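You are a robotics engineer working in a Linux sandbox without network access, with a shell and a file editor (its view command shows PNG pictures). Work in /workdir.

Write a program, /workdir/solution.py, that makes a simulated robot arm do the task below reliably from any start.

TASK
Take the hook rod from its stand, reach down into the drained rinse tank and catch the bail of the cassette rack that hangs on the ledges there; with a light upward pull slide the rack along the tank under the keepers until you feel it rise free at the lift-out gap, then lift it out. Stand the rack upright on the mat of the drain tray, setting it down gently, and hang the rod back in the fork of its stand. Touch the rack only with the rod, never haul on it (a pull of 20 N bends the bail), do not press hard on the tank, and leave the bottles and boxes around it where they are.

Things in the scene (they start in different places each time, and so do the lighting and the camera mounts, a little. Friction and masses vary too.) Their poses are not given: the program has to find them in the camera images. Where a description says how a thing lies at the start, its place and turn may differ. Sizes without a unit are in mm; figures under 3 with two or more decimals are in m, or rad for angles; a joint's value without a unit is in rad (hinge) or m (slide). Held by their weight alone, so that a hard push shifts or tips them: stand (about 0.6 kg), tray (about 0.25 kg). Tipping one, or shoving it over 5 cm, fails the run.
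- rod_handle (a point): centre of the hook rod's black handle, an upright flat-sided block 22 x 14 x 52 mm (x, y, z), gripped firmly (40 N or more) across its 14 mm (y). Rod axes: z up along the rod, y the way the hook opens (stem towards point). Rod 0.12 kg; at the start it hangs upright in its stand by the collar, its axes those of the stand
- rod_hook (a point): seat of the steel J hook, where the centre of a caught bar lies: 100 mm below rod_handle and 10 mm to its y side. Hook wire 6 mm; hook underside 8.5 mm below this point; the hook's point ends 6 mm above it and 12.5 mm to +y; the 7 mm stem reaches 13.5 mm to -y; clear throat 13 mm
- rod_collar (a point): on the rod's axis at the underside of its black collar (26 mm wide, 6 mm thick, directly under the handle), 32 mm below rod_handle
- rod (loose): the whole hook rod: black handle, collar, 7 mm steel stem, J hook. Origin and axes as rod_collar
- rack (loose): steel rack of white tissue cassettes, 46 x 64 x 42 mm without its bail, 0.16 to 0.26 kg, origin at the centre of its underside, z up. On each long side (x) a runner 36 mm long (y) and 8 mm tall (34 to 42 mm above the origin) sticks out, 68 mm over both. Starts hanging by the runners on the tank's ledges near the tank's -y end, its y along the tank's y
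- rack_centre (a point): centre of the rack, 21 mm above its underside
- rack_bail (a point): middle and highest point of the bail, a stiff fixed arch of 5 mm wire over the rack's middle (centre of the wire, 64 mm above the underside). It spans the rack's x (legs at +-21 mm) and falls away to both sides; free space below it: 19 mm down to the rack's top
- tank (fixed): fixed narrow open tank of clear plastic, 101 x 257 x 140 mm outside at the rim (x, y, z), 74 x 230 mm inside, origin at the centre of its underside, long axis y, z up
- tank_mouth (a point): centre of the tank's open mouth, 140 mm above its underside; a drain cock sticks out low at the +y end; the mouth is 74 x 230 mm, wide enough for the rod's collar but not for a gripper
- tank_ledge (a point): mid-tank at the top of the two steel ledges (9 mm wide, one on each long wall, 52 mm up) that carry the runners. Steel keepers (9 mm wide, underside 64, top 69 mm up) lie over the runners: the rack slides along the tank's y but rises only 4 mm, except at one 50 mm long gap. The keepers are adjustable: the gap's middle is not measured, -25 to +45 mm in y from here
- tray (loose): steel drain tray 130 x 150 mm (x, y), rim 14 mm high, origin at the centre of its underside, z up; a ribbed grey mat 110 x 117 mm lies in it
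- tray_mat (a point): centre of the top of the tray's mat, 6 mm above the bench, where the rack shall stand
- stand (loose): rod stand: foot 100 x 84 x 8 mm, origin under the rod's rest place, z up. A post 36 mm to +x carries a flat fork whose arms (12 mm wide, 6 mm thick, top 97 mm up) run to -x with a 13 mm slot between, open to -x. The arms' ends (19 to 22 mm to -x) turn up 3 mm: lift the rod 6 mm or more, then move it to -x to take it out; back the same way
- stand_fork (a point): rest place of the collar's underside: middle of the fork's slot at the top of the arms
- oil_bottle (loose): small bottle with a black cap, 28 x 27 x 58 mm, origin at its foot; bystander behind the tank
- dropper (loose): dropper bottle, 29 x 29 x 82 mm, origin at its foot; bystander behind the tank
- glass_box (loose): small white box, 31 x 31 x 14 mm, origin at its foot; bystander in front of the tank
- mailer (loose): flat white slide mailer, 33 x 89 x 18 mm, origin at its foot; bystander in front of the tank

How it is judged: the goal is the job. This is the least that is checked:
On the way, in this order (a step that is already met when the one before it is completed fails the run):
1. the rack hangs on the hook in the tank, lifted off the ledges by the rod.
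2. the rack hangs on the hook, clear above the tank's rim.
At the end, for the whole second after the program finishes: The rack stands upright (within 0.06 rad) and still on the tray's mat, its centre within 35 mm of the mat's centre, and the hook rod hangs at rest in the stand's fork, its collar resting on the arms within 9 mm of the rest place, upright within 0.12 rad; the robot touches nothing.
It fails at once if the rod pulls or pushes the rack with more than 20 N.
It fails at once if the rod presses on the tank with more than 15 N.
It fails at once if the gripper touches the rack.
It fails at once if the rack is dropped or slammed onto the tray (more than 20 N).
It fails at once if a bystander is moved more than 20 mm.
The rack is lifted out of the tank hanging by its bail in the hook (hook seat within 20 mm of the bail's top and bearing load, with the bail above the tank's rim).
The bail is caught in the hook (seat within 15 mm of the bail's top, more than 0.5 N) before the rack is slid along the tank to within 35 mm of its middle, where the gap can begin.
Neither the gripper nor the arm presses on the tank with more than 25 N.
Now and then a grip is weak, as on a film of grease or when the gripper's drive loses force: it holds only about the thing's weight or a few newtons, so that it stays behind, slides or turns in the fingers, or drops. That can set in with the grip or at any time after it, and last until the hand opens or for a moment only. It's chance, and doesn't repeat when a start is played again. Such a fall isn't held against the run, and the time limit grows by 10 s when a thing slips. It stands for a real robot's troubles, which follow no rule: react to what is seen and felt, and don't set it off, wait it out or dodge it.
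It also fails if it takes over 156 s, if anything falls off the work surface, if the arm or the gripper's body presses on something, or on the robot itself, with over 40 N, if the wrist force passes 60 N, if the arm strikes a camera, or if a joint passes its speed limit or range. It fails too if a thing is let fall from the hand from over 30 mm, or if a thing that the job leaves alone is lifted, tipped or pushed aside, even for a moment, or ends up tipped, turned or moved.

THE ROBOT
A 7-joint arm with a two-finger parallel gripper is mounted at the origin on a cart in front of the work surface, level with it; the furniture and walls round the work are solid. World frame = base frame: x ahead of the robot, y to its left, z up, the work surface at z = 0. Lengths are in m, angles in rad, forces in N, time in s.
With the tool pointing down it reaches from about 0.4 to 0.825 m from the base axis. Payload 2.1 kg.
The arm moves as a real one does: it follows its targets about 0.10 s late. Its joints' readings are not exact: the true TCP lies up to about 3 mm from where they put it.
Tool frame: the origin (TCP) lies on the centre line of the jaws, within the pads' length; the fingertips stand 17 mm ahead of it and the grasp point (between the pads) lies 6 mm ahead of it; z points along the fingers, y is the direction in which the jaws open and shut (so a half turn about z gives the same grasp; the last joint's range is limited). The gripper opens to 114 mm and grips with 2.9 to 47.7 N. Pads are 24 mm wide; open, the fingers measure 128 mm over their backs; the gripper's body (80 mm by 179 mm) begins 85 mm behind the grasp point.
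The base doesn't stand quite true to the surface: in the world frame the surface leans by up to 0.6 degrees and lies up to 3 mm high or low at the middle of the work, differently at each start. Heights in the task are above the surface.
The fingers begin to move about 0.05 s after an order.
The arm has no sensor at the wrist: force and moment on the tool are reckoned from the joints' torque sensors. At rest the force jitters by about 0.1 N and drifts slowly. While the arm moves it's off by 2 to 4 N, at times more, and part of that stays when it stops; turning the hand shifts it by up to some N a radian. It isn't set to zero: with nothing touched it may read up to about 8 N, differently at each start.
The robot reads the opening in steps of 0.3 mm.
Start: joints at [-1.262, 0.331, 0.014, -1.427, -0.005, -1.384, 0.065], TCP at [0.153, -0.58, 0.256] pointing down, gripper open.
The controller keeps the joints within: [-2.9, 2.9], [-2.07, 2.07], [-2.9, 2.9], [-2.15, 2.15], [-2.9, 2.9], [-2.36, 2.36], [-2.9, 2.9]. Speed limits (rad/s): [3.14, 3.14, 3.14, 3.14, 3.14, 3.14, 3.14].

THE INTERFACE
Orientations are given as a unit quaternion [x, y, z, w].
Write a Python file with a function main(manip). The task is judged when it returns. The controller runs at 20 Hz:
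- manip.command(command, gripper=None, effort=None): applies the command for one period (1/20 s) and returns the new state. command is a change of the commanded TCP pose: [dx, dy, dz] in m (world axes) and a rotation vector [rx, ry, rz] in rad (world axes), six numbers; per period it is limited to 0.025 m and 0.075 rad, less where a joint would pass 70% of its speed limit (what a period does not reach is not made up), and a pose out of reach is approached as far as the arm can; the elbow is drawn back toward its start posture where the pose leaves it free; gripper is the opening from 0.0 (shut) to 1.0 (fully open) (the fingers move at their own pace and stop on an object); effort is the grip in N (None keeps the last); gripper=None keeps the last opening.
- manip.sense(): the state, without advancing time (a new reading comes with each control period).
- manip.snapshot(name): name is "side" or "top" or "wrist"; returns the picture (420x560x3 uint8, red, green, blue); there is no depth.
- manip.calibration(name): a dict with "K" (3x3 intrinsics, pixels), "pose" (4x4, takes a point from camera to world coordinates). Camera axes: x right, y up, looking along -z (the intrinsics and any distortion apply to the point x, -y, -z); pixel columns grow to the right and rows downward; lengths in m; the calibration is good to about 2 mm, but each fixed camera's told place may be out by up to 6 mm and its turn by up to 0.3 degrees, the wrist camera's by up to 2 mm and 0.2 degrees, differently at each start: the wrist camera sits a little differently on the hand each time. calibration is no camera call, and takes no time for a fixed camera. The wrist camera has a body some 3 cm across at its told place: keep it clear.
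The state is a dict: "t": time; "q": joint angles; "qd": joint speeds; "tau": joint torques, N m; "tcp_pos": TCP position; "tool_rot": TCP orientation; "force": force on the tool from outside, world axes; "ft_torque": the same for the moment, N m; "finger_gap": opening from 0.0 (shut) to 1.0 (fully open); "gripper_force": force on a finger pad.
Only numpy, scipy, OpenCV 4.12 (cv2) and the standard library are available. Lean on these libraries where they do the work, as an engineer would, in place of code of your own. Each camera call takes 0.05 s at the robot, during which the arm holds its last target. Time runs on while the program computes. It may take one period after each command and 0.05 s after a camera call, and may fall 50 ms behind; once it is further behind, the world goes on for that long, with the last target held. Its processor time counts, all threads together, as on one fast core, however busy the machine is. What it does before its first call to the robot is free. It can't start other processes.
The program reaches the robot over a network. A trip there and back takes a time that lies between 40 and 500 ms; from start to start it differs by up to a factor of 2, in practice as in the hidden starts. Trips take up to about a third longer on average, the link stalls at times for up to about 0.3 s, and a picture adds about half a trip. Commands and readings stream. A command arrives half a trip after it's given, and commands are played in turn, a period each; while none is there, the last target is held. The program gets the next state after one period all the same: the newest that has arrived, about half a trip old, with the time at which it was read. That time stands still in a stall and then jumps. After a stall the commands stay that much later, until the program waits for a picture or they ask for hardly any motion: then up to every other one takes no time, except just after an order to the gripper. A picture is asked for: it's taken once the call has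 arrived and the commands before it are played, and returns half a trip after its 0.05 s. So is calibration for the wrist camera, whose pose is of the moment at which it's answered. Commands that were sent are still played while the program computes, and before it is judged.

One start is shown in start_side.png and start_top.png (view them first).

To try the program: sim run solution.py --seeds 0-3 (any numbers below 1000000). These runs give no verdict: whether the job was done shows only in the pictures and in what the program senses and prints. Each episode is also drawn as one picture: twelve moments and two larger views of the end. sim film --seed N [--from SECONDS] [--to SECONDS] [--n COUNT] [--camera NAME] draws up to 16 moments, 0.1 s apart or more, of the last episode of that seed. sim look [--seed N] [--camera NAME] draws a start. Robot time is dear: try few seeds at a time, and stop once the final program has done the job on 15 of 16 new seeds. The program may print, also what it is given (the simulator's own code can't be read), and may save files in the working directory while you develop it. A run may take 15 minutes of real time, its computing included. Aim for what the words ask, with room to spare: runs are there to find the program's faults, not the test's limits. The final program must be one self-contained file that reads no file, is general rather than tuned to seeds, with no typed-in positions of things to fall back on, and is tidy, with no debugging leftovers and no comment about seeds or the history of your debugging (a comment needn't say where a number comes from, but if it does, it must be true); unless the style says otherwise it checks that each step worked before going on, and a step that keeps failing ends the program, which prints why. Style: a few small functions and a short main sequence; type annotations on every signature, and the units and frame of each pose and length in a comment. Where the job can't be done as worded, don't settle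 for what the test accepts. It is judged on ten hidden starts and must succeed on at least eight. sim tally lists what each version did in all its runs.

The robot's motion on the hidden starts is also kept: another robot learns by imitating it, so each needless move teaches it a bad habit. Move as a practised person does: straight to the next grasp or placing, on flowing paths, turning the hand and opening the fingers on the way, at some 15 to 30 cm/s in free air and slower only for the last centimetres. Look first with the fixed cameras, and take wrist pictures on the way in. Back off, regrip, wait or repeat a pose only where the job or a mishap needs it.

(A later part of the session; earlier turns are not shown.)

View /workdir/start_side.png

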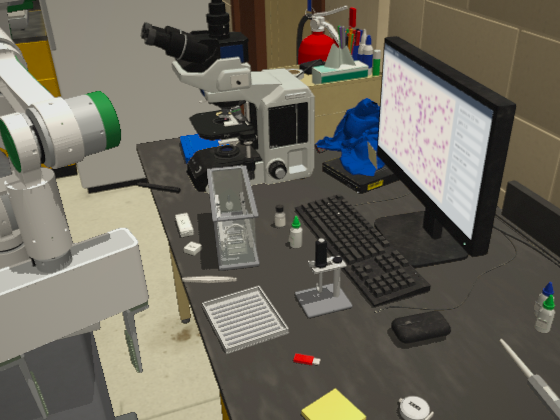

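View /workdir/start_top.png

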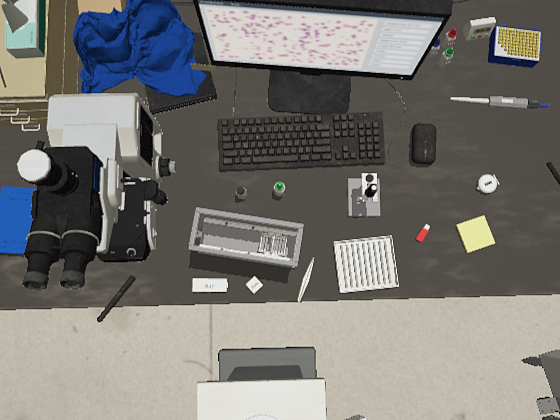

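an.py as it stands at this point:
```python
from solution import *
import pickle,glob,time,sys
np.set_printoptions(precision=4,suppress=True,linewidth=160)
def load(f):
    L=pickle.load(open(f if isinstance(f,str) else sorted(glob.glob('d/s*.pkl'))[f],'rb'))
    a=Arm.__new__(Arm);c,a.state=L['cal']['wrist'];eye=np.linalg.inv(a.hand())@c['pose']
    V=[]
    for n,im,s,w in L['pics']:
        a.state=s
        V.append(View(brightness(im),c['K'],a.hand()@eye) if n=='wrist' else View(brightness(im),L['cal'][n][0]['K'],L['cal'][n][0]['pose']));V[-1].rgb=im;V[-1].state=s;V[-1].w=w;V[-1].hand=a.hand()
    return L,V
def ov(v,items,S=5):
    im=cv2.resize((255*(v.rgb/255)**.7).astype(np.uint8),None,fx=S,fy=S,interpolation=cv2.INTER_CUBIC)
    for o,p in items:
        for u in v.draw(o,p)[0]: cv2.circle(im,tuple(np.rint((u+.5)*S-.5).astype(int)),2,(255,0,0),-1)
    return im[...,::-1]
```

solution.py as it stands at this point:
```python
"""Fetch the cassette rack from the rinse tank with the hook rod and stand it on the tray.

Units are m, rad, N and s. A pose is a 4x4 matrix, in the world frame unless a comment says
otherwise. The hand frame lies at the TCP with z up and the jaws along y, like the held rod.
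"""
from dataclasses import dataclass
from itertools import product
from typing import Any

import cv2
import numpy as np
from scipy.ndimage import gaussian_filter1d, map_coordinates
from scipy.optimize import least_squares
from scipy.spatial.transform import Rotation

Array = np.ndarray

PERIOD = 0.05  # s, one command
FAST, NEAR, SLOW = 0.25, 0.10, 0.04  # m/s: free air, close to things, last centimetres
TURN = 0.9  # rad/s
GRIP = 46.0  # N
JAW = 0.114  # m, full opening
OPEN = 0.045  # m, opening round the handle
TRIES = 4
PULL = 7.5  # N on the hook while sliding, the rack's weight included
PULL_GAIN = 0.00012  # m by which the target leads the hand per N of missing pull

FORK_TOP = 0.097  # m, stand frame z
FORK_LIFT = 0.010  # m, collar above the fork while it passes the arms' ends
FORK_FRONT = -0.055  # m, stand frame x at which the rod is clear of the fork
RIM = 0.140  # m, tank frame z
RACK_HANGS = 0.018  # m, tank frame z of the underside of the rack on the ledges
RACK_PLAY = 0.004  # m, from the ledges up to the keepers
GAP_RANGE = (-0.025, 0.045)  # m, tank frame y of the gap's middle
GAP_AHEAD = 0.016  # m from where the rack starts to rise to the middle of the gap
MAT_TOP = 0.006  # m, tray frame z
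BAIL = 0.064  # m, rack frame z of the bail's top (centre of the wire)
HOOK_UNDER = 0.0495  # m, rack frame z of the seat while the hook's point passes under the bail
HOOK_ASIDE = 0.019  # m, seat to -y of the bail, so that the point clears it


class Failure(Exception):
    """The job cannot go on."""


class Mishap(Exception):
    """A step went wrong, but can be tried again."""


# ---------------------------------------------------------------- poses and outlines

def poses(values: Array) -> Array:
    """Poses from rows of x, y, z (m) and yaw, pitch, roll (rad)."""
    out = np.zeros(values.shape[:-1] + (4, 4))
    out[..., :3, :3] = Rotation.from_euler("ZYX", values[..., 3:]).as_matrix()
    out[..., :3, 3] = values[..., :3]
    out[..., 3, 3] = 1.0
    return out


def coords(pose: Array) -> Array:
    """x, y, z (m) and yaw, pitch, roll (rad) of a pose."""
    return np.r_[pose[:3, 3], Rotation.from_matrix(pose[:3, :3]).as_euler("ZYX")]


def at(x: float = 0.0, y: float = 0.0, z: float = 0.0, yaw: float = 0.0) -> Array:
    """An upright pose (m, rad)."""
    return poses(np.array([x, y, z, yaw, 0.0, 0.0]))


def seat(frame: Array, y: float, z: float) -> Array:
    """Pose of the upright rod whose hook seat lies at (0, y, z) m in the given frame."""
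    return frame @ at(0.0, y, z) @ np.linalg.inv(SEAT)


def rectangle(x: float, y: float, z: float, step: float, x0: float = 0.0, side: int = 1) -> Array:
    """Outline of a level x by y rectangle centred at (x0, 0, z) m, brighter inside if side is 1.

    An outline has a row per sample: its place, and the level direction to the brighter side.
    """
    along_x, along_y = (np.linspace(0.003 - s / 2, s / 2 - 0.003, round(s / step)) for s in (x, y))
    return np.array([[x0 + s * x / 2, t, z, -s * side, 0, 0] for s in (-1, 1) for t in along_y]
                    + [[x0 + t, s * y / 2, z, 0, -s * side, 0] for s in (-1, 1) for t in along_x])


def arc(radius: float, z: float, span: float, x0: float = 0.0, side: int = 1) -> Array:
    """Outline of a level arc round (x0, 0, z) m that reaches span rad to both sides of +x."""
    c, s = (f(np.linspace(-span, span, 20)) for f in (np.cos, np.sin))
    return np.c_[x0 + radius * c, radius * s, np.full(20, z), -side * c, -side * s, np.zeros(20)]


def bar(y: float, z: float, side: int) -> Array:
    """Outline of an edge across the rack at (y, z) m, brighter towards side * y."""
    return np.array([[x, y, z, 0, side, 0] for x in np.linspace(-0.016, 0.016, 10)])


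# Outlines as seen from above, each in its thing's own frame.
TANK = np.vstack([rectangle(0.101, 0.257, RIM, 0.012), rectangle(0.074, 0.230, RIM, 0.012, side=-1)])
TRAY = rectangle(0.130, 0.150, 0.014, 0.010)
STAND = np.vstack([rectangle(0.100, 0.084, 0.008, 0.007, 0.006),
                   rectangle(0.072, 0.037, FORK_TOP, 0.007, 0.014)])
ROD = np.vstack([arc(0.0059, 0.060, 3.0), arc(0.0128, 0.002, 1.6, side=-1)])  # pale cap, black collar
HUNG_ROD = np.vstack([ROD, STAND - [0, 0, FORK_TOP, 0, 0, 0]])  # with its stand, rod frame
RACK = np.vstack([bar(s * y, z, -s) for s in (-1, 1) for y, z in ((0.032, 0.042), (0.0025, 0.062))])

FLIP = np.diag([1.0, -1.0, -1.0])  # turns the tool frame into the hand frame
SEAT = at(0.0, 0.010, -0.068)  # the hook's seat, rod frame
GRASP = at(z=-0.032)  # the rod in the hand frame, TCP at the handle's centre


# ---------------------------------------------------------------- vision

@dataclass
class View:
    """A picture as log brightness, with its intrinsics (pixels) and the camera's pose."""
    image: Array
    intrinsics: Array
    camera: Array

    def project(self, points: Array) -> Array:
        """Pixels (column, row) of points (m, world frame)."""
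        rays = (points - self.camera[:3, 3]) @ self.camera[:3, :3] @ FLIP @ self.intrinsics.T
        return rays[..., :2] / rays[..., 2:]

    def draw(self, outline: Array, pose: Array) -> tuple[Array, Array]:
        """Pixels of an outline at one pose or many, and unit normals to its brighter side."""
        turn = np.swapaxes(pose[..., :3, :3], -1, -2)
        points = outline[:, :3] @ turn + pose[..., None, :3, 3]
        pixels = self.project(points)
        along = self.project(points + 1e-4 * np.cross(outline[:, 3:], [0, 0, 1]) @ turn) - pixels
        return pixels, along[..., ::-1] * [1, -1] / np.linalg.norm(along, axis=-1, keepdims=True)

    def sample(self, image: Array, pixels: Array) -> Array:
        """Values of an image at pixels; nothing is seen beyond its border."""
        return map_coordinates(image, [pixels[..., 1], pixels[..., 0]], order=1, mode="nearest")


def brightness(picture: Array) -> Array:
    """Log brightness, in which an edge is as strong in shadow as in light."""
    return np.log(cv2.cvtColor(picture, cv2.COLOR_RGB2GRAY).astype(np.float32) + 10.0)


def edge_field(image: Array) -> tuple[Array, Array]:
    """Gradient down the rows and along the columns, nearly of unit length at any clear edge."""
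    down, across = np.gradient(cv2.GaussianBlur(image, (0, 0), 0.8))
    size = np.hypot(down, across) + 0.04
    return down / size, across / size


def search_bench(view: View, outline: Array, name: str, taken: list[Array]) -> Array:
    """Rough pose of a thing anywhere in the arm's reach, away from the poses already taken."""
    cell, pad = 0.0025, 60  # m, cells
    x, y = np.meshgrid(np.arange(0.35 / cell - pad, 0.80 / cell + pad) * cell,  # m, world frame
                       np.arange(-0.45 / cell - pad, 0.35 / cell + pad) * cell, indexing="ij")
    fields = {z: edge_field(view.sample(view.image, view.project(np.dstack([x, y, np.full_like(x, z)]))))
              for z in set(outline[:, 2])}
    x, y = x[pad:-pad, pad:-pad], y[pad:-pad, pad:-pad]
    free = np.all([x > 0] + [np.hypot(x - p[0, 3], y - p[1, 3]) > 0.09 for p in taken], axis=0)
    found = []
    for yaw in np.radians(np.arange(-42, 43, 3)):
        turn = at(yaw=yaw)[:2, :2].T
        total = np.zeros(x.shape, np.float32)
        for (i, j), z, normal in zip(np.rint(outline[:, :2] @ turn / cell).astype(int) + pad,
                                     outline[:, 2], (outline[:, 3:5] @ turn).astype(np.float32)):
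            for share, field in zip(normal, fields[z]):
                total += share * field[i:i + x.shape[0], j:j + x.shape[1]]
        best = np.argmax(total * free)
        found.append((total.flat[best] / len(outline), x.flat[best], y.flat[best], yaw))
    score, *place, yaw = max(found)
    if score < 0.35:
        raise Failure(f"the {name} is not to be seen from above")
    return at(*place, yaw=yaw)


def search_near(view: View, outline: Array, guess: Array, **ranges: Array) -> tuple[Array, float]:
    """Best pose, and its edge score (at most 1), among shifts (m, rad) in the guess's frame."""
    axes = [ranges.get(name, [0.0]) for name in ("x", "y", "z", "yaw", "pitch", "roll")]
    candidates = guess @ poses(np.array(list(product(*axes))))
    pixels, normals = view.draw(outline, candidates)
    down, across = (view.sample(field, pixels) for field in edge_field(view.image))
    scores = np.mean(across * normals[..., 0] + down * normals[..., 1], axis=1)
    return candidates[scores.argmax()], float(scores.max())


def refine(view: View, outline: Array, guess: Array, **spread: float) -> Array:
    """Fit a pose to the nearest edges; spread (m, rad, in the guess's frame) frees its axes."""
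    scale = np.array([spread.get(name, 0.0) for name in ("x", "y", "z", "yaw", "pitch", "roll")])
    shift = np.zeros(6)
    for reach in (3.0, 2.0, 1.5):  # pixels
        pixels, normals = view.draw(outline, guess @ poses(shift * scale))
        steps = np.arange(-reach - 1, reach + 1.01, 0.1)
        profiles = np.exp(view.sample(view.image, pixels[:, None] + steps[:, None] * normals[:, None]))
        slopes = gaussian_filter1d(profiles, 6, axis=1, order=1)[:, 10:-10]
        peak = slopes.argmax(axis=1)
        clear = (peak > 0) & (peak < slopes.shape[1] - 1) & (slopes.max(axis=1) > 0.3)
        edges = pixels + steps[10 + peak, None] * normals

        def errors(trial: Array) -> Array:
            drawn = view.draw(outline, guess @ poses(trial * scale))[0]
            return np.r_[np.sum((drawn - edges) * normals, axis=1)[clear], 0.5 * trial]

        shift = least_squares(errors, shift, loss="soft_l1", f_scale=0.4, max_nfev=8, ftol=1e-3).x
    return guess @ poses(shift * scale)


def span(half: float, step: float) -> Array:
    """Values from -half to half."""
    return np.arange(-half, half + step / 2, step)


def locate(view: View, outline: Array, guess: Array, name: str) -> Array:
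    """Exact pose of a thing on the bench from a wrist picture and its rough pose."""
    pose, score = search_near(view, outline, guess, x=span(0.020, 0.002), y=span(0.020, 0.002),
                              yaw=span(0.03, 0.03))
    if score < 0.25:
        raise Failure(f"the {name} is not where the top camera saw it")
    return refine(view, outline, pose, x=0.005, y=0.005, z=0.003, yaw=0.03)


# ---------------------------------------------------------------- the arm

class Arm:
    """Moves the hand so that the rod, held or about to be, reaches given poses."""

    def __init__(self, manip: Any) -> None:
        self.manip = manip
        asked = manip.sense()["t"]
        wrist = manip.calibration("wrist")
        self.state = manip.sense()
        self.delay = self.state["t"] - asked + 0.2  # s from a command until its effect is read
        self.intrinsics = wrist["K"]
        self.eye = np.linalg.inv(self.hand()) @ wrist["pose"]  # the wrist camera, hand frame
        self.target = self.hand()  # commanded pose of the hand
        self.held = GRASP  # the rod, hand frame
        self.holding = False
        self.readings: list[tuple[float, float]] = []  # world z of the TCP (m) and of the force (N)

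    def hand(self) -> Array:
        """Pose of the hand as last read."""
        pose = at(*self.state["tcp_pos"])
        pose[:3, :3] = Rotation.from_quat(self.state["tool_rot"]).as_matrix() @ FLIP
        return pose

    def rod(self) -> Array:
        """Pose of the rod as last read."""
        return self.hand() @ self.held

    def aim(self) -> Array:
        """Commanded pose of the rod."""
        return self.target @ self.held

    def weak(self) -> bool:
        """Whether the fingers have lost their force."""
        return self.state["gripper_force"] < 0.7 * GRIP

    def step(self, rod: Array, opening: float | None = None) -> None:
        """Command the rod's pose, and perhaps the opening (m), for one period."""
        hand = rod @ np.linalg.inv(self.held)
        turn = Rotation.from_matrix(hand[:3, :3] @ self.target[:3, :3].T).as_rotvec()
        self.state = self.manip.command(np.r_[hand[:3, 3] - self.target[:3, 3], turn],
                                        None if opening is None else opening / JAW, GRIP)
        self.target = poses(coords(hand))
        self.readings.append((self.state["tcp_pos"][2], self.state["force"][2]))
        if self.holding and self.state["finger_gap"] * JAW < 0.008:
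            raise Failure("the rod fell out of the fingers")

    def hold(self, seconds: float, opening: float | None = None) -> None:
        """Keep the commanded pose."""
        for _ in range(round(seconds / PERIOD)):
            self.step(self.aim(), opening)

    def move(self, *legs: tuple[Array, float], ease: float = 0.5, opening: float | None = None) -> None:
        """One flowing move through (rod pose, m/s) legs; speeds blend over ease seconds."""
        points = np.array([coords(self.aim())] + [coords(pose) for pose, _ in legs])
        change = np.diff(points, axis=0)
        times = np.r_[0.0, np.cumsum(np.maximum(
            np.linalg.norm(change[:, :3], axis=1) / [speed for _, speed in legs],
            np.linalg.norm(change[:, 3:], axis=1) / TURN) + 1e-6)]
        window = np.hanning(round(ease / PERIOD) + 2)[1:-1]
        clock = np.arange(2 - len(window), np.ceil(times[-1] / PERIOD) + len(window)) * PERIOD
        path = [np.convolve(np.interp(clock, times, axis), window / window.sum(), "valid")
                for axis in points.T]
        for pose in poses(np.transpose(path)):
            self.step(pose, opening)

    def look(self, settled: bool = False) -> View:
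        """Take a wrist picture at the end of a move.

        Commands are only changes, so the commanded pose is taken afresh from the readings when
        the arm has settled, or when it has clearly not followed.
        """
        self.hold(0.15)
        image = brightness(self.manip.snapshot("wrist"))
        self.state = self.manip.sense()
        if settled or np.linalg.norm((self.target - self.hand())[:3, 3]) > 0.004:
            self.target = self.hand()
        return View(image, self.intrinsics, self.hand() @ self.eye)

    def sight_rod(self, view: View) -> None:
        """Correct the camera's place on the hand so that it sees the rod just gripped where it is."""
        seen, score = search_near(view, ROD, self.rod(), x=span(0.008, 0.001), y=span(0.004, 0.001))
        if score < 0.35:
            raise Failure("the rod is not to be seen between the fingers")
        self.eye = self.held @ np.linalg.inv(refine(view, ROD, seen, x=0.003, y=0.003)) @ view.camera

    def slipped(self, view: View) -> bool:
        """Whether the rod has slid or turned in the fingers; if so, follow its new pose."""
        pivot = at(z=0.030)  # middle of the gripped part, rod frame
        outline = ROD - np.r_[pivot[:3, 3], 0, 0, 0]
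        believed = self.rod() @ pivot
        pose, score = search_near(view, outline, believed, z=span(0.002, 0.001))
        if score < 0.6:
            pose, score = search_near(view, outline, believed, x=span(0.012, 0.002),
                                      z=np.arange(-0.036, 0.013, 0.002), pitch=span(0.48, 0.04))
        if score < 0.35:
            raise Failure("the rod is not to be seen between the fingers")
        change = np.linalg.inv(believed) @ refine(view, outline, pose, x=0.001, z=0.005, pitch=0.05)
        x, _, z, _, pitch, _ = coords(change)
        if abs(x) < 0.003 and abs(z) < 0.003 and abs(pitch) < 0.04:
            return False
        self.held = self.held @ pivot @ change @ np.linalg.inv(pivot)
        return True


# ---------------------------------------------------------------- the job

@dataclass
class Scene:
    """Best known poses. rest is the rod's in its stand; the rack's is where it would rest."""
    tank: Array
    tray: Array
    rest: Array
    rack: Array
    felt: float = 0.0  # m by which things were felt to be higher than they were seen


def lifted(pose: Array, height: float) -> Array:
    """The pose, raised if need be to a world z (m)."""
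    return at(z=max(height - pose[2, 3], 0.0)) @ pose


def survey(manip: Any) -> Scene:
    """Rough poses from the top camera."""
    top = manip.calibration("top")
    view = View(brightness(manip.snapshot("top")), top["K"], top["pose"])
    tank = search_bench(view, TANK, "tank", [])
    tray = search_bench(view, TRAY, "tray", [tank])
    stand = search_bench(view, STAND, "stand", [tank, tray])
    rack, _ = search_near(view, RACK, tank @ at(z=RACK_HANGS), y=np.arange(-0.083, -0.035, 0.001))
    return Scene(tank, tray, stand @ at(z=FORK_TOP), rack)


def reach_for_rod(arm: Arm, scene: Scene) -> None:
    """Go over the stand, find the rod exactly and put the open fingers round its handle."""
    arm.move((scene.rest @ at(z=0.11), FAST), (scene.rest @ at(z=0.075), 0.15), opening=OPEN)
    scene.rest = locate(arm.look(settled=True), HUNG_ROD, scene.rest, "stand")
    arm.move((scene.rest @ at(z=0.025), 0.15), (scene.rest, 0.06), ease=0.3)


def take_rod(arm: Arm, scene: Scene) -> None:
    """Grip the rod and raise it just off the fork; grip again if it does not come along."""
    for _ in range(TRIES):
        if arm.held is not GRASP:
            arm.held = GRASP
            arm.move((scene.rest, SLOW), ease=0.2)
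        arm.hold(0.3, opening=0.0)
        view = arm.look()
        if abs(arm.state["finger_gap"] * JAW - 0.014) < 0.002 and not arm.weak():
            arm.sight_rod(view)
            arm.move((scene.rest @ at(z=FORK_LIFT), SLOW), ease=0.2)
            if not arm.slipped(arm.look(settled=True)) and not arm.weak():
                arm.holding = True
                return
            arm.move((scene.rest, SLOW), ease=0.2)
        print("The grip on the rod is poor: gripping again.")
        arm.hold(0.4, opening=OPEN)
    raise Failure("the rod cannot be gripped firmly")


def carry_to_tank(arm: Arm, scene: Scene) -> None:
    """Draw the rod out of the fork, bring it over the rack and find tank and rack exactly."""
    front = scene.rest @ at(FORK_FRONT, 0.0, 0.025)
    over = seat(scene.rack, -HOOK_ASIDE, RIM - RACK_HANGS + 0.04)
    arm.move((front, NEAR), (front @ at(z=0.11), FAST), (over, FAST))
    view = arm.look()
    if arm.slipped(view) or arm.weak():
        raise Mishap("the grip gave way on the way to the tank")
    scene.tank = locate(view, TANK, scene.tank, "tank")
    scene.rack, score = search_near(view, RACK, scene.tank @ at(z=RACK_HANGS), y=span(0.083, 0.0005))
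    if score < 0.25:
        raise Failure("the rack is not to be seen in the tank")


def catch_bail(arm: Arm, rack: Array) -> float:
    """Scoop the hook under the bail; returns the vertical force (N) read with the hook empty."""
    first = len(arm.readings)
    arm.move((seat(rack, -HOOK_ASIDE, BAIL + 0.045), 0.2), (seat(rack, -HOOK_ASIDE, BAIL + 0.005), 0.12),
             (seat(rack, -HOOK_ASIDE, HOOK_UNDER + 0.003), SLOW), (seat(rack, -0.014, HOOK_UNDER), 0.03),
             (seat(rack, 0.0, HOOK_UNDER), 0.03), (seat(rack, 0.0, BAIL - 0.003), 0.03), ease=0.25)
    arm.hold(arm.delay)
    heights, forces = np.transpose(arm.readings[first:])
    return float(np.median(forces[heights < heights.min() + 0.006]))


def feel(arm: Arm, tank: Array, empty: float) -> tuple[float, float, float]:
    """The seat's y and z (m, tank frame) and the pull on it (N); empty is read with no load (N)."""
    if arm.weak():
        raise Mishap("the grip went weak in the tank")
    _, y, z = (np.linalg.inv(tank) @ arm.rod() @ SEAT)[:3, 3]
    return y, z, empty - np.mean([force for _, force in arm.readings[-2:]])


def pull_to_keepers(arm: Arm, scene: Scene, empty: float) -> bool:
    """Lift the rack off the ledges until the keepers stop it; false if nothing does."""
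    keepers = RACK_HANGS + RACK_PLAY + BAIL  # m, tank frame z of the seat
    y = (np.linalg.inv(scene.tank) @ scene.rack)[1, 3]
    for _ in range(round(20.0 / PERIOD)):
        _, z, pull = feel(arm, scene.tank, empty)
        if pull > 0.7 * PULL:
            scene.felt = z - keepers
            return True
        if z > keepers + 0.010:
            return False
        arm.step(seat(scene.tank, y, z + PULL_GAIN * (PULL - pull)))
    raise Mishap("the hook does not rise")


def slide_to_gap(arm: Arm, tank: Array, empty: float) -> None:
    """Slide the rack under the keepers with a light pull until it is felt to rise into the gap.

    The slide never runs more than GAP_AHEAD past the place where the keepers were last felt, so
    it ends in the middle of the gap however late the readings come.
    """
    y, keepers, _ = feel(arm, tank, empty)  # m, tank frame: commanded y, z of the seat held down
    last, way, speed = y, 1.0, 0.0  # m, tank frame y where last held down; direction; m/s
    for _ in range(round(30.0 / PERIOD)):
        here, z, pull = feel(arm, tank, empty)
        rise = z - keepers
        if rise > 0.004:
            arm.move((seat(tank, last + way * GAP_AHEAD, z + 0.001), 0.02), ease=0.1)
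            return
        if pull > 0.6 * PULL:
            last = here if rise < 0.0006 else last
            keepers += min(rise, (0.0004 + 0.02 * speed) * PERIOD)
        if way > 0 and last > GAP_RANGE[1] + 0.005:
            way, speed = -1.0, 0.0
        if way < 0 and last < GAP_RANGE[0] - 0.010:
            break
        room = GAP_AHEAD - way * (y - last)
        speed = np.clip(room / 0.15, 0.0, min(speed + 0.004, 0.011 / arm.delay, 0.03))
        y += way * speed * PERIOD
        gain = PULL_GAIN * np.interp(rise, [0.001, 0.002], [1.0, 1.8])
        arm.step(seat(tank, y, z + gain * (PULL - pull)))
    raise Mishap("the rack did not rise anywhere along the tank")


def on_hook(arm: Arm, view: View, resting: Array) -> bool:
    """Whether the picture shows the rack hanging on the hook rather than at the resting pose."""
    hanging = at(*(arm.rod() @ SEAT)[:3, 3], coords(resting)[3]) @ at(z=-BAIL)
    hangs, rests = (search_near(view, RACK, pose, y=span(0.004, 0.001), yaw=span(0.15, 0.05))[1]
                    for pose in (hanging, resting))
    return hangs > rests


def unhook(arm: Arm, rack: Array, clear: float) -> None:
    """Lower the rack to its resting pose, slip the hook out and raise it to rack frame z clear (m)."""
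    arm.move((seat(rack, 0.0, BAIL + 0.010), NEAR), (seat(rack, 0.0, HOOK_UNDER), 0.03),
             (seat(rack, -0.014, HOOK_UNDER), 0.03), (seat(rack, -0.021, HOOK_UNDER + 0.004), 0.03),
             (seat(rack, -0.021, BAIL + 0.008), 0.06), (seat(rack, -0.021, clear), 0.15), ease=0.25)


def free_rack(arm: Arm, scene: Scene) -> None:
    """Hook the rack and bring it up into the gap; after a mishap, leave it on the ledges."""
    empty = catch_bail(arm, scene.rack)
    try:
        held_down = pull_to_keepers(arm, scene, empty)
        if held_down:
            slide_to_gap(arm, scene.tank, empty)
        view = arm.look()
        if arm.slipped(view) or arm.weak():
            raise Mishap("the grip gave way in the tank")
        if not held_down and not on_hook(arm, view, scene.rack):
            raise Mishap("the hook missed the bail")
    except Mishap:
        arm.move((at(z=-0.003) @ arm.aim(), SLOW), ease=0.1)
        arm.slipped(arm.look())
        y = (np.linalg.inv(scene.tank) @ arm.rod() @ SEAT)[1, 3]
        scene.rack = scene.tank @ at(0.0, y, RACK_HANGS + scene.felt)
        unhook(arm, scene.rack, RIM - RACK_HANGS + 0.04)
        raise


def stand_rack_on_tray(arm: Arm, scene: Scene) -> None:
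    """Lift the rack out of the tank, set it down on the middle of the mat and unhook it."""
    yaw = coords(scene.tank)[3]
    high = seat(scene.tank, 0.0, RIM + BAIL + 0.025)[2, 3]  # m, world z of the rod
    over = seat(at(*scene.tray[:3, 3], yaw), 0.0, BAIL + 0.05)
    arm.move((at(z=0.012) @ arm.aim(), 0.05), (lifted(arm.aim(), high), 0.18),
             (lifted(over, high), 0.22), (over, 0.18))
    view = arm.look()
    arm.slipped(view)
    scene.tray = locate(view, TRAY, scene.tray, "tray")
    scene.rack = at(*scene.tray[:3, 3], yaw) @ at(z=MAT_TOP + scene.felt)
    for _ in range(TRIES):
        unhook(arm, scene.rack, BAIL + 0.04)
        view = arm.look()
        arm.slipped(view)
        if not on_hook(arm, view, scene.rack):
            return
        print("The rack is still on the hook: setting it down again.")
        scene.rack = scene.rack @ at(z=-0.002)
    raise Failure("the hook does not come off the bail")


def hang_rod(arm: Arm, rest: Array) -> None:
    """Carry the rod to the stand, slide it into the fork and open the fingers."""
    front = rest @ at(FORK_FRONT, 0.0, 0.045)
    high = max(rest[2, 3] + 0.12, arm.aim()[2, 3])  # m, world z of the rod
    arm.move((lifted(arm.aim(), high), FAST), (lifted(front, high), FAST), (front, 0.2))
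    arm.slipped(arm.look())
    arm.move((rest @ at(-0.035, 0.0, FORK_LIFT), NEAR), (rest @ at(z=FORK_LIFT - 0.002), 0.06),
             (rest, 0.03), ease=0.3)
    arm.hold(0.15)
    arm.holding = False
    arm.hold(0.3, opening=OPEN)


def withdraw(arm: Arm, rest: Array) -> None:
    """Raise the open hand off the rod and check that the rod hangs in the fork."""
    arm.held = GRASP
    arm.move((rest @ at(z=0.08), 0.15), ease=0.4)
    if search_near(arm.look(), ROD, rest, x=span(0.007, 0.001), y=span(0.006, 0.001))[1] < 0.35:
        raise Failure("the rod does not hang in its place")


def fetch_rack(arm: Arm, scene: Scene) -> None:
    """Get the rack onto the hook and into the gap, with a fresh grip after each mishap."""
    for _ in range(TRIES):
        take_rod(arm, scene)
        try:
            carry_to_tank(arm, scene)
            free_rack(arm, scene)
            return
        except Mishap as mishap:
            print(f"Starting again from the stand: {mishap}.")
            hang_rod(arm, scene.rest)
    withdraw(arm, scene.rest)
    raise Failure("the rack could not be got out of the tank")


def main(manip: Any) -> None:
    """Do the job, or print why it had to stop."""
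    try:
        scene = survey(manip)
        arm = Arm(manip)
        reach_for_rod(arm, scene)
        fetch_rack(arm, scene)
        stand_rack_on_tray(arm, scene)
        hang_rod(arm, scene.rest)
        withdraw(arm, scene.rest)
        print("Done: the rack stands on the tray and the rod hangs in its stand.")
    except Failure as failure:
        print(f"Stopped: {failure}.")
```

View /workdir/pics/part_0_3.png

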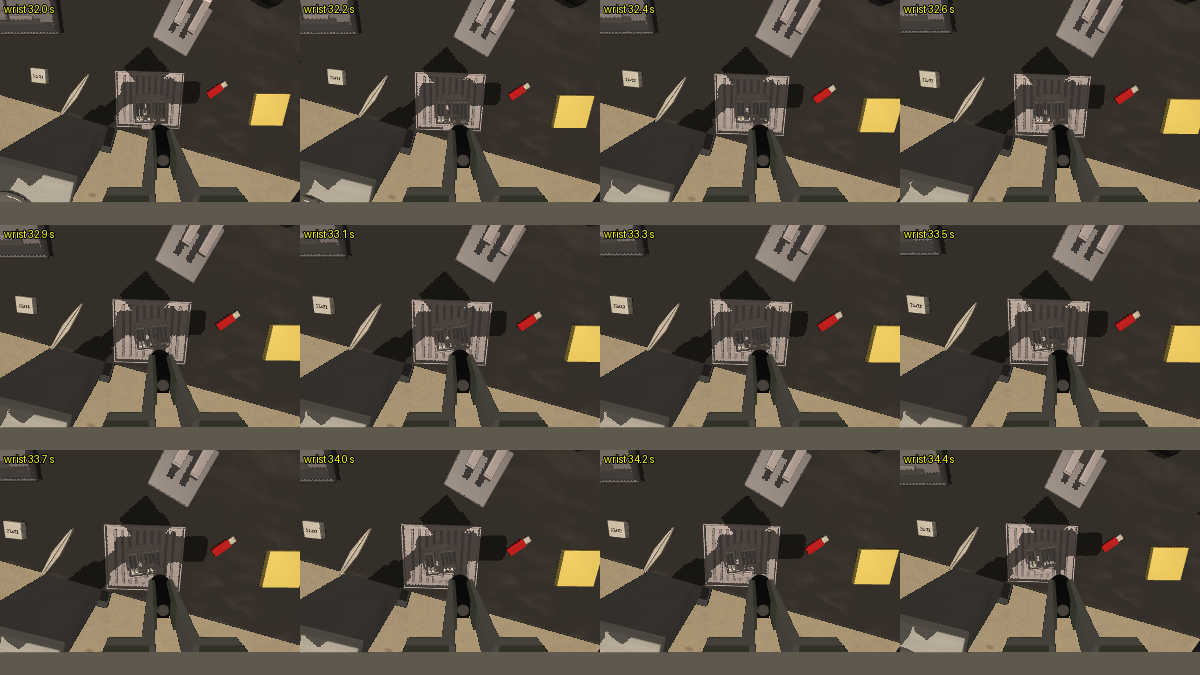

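```bash
cd /workdir; cat > plot.py <<'E'
from an import *
from scipy.spatial import cKDTree
def plot(f,W=1900,H=330):
    L,V=load(f)
    P=np.cumsum([c[0][:3] for c in L['cmd']],0)+[.153,-.58,.2555];T=np.array([c[2]['t'] for c in L['cmd']]);S=np.array([c[2]['tcp_pos'] for c in L['cmd']])
    F=np.array([c[2]['force'] for c in L['cmd']])
    E=[]
    for i in range(len(T)):
        lo=max(0,i-24);seg=P[lo:i+1];k=np.linspace(0,len(seg)-1,600);d=np.array([np.interp(k,np.arange(len(seg)),a) for a in seg.T]).T
        E.append(S[i]-d[np.linalg.norm(d-S[i],axis=1).argmin()])
    E=np.array(E)*1e3
    im=np.full((H,W,3),255,np.uint8);X=lambda t:int(t/min(T[-1]+1,200)*W)
    for y in range(-6,7,2): cv2.line(im,(0,H//2-y*20),(W,H//2-y*20),(225,)*3 if y else (150,)*3)
    for t in range(0,int(T[-1]),2): cv2.putText(im,str(t),(X(t),H-4),0,.4,(0,0,0))
    for k,c in enumerate([(0,0,255),(0,160,0),(255,0,0)]): cv2.polylines(im,[np.array([[X(t),int(H//2-e*20)] for t,e in zip(T,E[:,k])])],False,c)
    cv2.polylines(im,[np.array([[X(t),int(H//2-e*8+F[0,2]*8)] for t,e in zip(T,F[:,2])])],False,(0,0,0))
    last=None;n=0
    for t,c in zip(T,L['cmd']):
        w=[x for x in c[3] if x not in('move','hold','look','g','fetch_rack','<lambda>')];w=w[-1] if w else ''
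        if w!=last: n+=1;cv2.putText(im,w[:9],(X(t),12+n%2*12),0,.4,(120,0,120));cv2.line(im,(X(t),0),(X(t),30),(120,0,120));last=w
    for v in V: cv2.line(im,(X(v.state['t']),30),(X(v.state['t']),H),(0,180,220))
    return im
fs=sorted(glob.glob('d/s*.pkl'))[-int(sys.argv[1]):]
cv2.imwrite('pics/p.png',np.vstack([plot(f) for f in fs]));print(fs)
E
python3 plot.py 4; sim film --seed 3 --from 32.5 --to 33.1 --n 4 --camera wrist
```

View /workdir/pics/p.png

```text
['d/s1799215092.77_33187_6143.pkl', 'd/s1799215095.99_35598_4863.pkl', 'd/s1799215113.61_32818_6680.pkl', 'd/s1799215127.97_35480_4873.pkl']
picture: /workdir/pics/part_1_3.png
```

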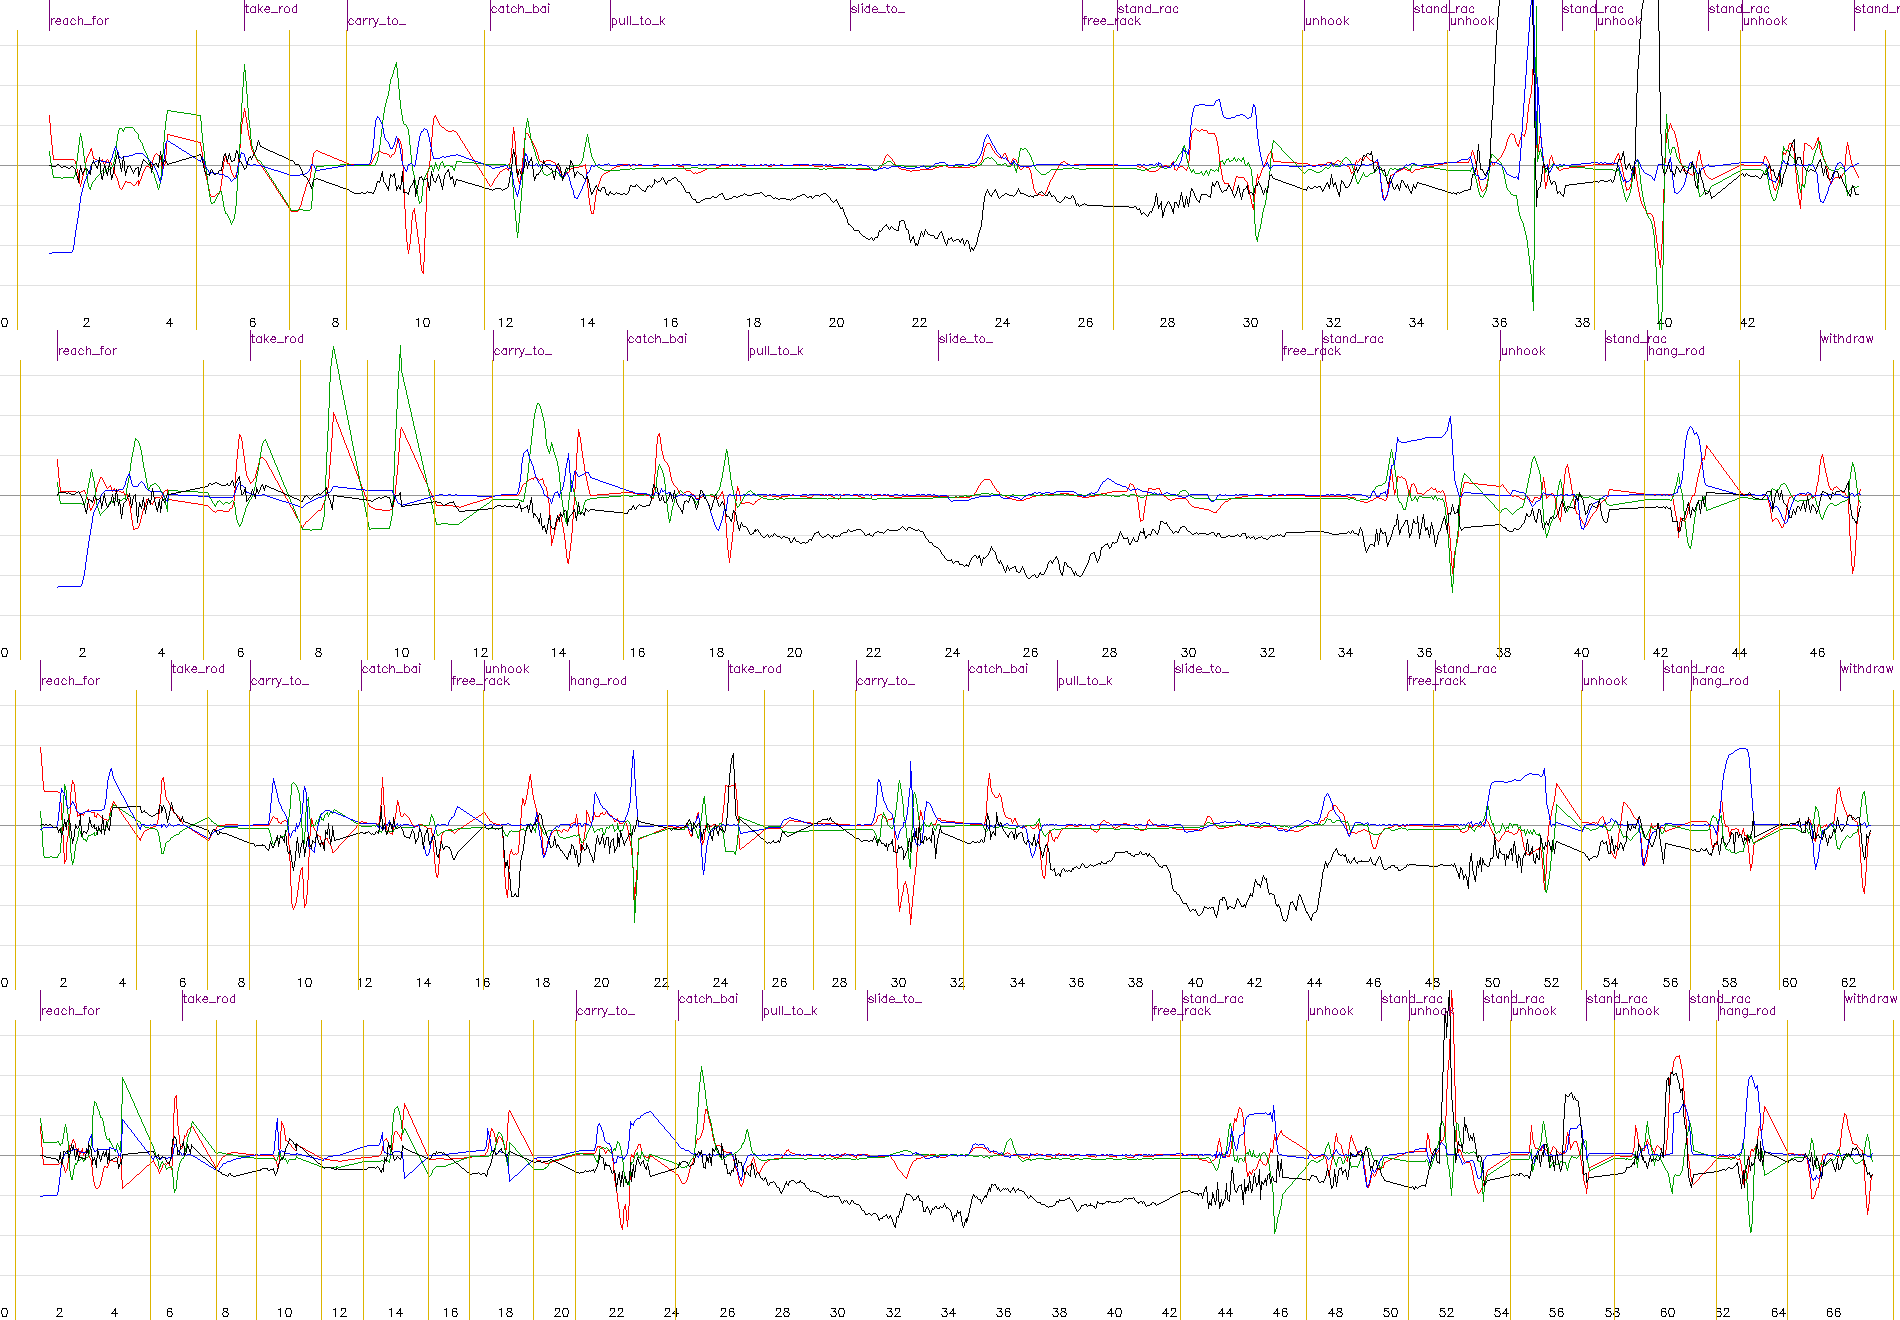

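```bash
cd /workdir; python3 -c "
import cv2;im=cv2.imread('pics/part_1_3.png');print(im.shape)"; cat > t6.py <<'E'
from an import *
ims=[]
for f in sorted(glob.glob('d/s*.pkl'))[-5:]:
    L,V=load(f)
    vs=[v for v in V if 'stand_rack_on_tray' in v.w][:2] or V[6:8]
    ims.append(np.vstack([ov(v,[],5)[700:1300,1150:1650] for v in vs]))
cv2.imwrite('pics/m2.png',cv2.resize(np.hstack(ims),None,fx=.8,fy=.8))
E
python3 t6.py
```

View /workdir/pics/m2.png

View /workdir/pics/film_13_1.png

```text
(900, 1200, 3)
```

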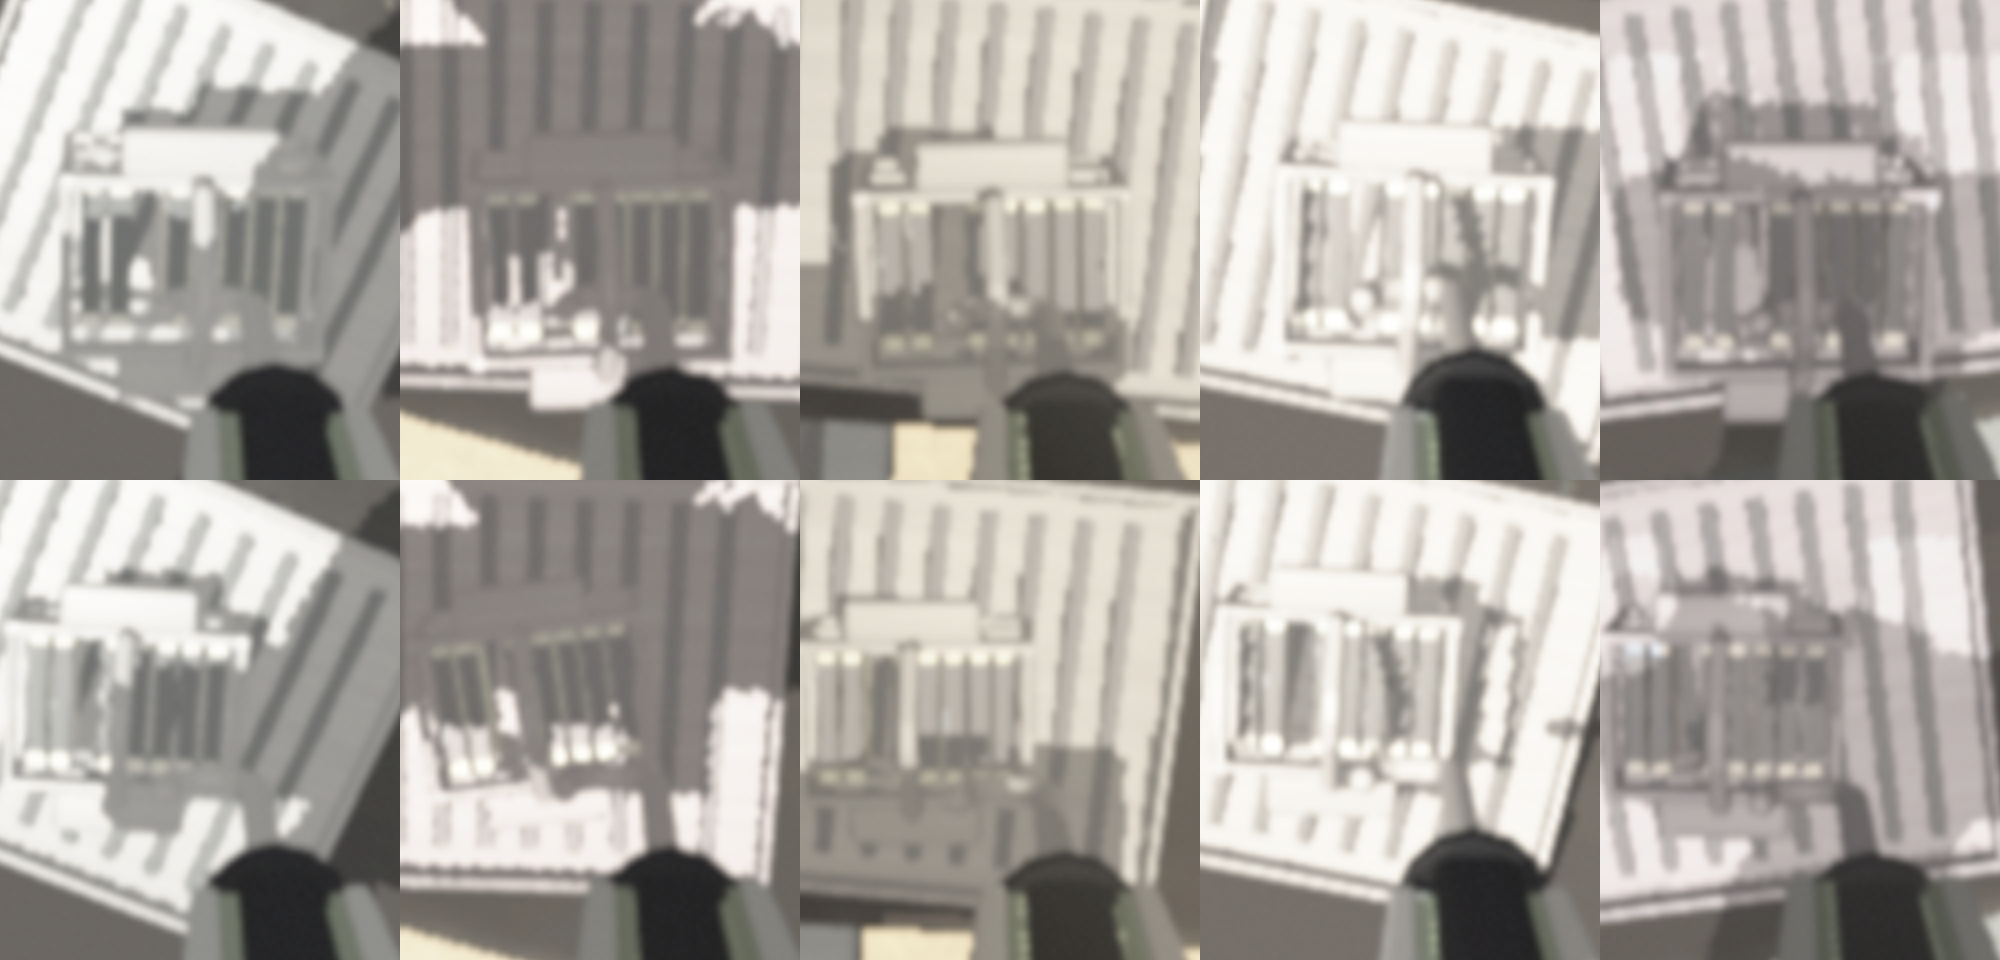

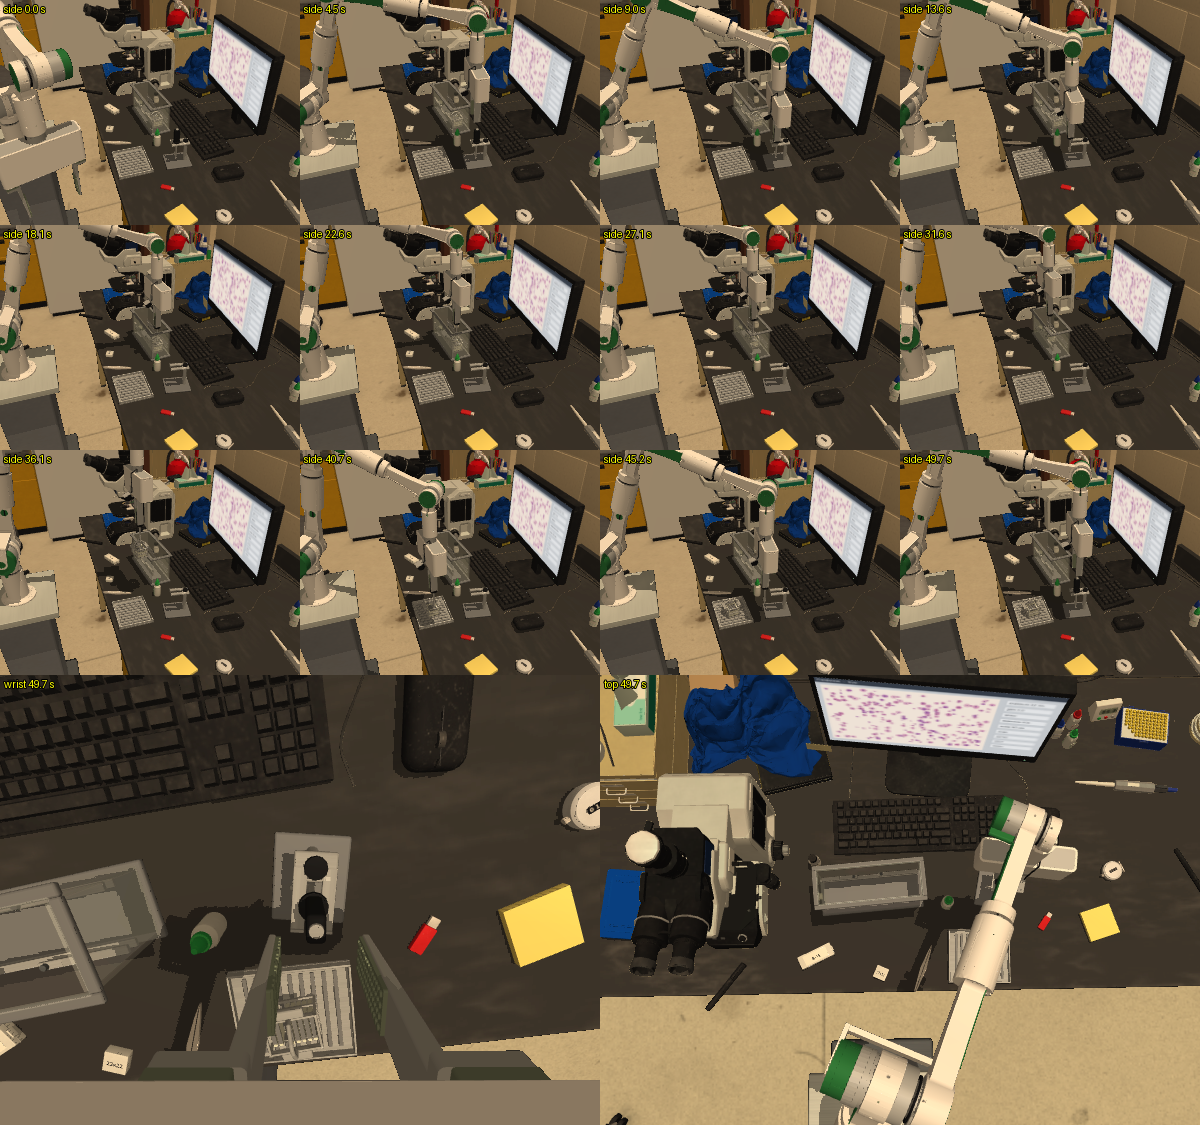

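```bash
cd /workdir; cat > t7.py <<'E'
from an import *
import solution as S_
def dot(x,y,z,r):
    a=np.arange(6)*np.pi/3;c,s=np.cos(a),np.sin(a)
    return np.c_[x+r*c,y+r*s,a*0+z,-c,-s,a*0]
def mk(z=.033,X=.0172,r=.0025): return np.vstack([RACK]+[dot(x,y,z,r) for x in(-X,X) for y in (.0245,.0175,-.0105,-.0175,-.0245)])
OUT=rectangle(0.101, 0.257, RIM, 0.012);INN=rectangle(0.074, 0.230, RIM, 0.012, side=-1)
for f in sorted(glob.glob('d/s*.pkl'))[3:]:
    L,V=load(f)
    t0=search_bench(V[0],TANK,'',[]);tr=search_bench(V[0],TRAY,'',[t0]);st=search_bench(V[0],STAND,'',[t0,tr])
    vt=[i for i,v in enumerate(V) if 'carry_to_tank' in v.w];it=vt[-1] if vt else 4
    v=V[it];g=V[it-2];l=V[it-1]
    zs=[c[2]['tcp_pos'][2] for c in L['cmd'] if 'slide_to_gap' in c[3]];K=zs[25 if vt else 45]-.186
    r1=locate(V[1],HUNG_ROD,st@at(z=.097),'');r2=refine(g,HUNG_ROD,search_near(g,HUNG_ROD,r1,x=span(.006,.001),y=span(.006,.001))[0],x=.005,y=.005,z=.005,yaw=.03)
    rz=[]
    for w in (g,l,v):
        p=search_near(w,ROD,w.hand@GRASP,x=span(.008,.001),y=span(.004,.001))[0];p=refine(w,ROD,p,x=.004,y=.004,z=.01);rz.append((np.linalg.inv(w.hand@GRASP)@p)[2,3]*1e3)
    t=locate(v,TANK,t0,'');tz=[refine(v,o,t,x=.005,y=.005,z=.01,yaw=.03)[2,3]*1e3 for o in (TANK,OUT,INN)]
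    print(f[-15:],'K %.1f'%(K*1e3),'rod1 %.1f rod2 %.1f'%((r1[2,3]-g.hand[2,3]+.032)*1e3,(r2[2,3]-g.hand[2,3]+.032)*1e3),'inhand',np.round(rz,1),'tank',np.round(tz,1),'tank-K',np.round(np.array(tz)-K*1e3,1))
    ys=span(.083,.0005)
    for M in (RACK,mk()):
        sc=np.array([search_near(v,M,t@at(y=y,z=.018),x=span(.003,.001))[1] for y in ys[:80]]);b=sc.argmax();print('    y %.1f %.2f second %.2f'%(ys[b]*1e3,sc[b],sc[abs(ys[:80]-ys[b])>.0035].max()),end='')
    r=t@at(y=ys[b],z=.018)
    print('  best',max((round(search_near(v,mk(z,X,rr),r,x=span(.004,.001),y=span(.001,.0005))[1],2),z,X,rr) for z in (.03,.036,.042) for X in (.016,.017,.018) for rr in (.0015,.002,.0025)))
E
python3 t7.py
```

```text
_34488_4652.pkl K 1.5 rod1 -0.2 rod2 1.7 inhand [2.3 2.3 2.5] tank [5.3 3.4 7.1] tank-K [3.8 1.9 5.6]
    y -52.0 0.68 second 0.35    y -52.0 0.57 second 0.25  best (0.58, 0.03, 0.018, 0.0025)
_33187_6143.pkl K -0.8 rod1 0.4 rod2 4.1 inhand [1.8 1.8 2.3] tank [-1.8 -3.4 -0.2] tank-K [-1.  -2.5  0.7]
    y -60.0 0.31 second 0.18    y -61.0 0.34 second 0.22  best (0.36, 0.03, 0.017, 0.002)
_35598_4863.pkl K -4.1 rod1 -0.5 rod2 1.2 inhand [3.2 3.7 3.1] tank [-1.3 -2.5  2.5] tank-K [2.8 1.6 6.6]
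    y -62.0 0.68 second 0.37    y -62.0 0.61 second 0.34  best (0.62, 0.036, 0.017, 0.0025)
_32818_6680.pkl K -2.4 rod1 -0.3 rod2 -1.6 inhand [2.6 2.3 3. ] tank [ 0.4 -0.8  5.3] tank-K [2.8 1.6 7.7]
    y -57.0 0.65 second 0.47    y -57.5 0.54 second 0.25  best (0.59, 0.03, 0.017, 0.002)
_35480_4873.pkl K -4.3 rod1 0.3 rod2 -0.2 inhand [4.  4.1 4.4] tank [ 0.2 -0.8  5.1] tank-K [4.5 3.5 9.4]
    y -56.5 0.42 second 0.25    y -57.0 0.53 second 0.30  best (0.53, 0.036, 0.017, 0.0025)
```

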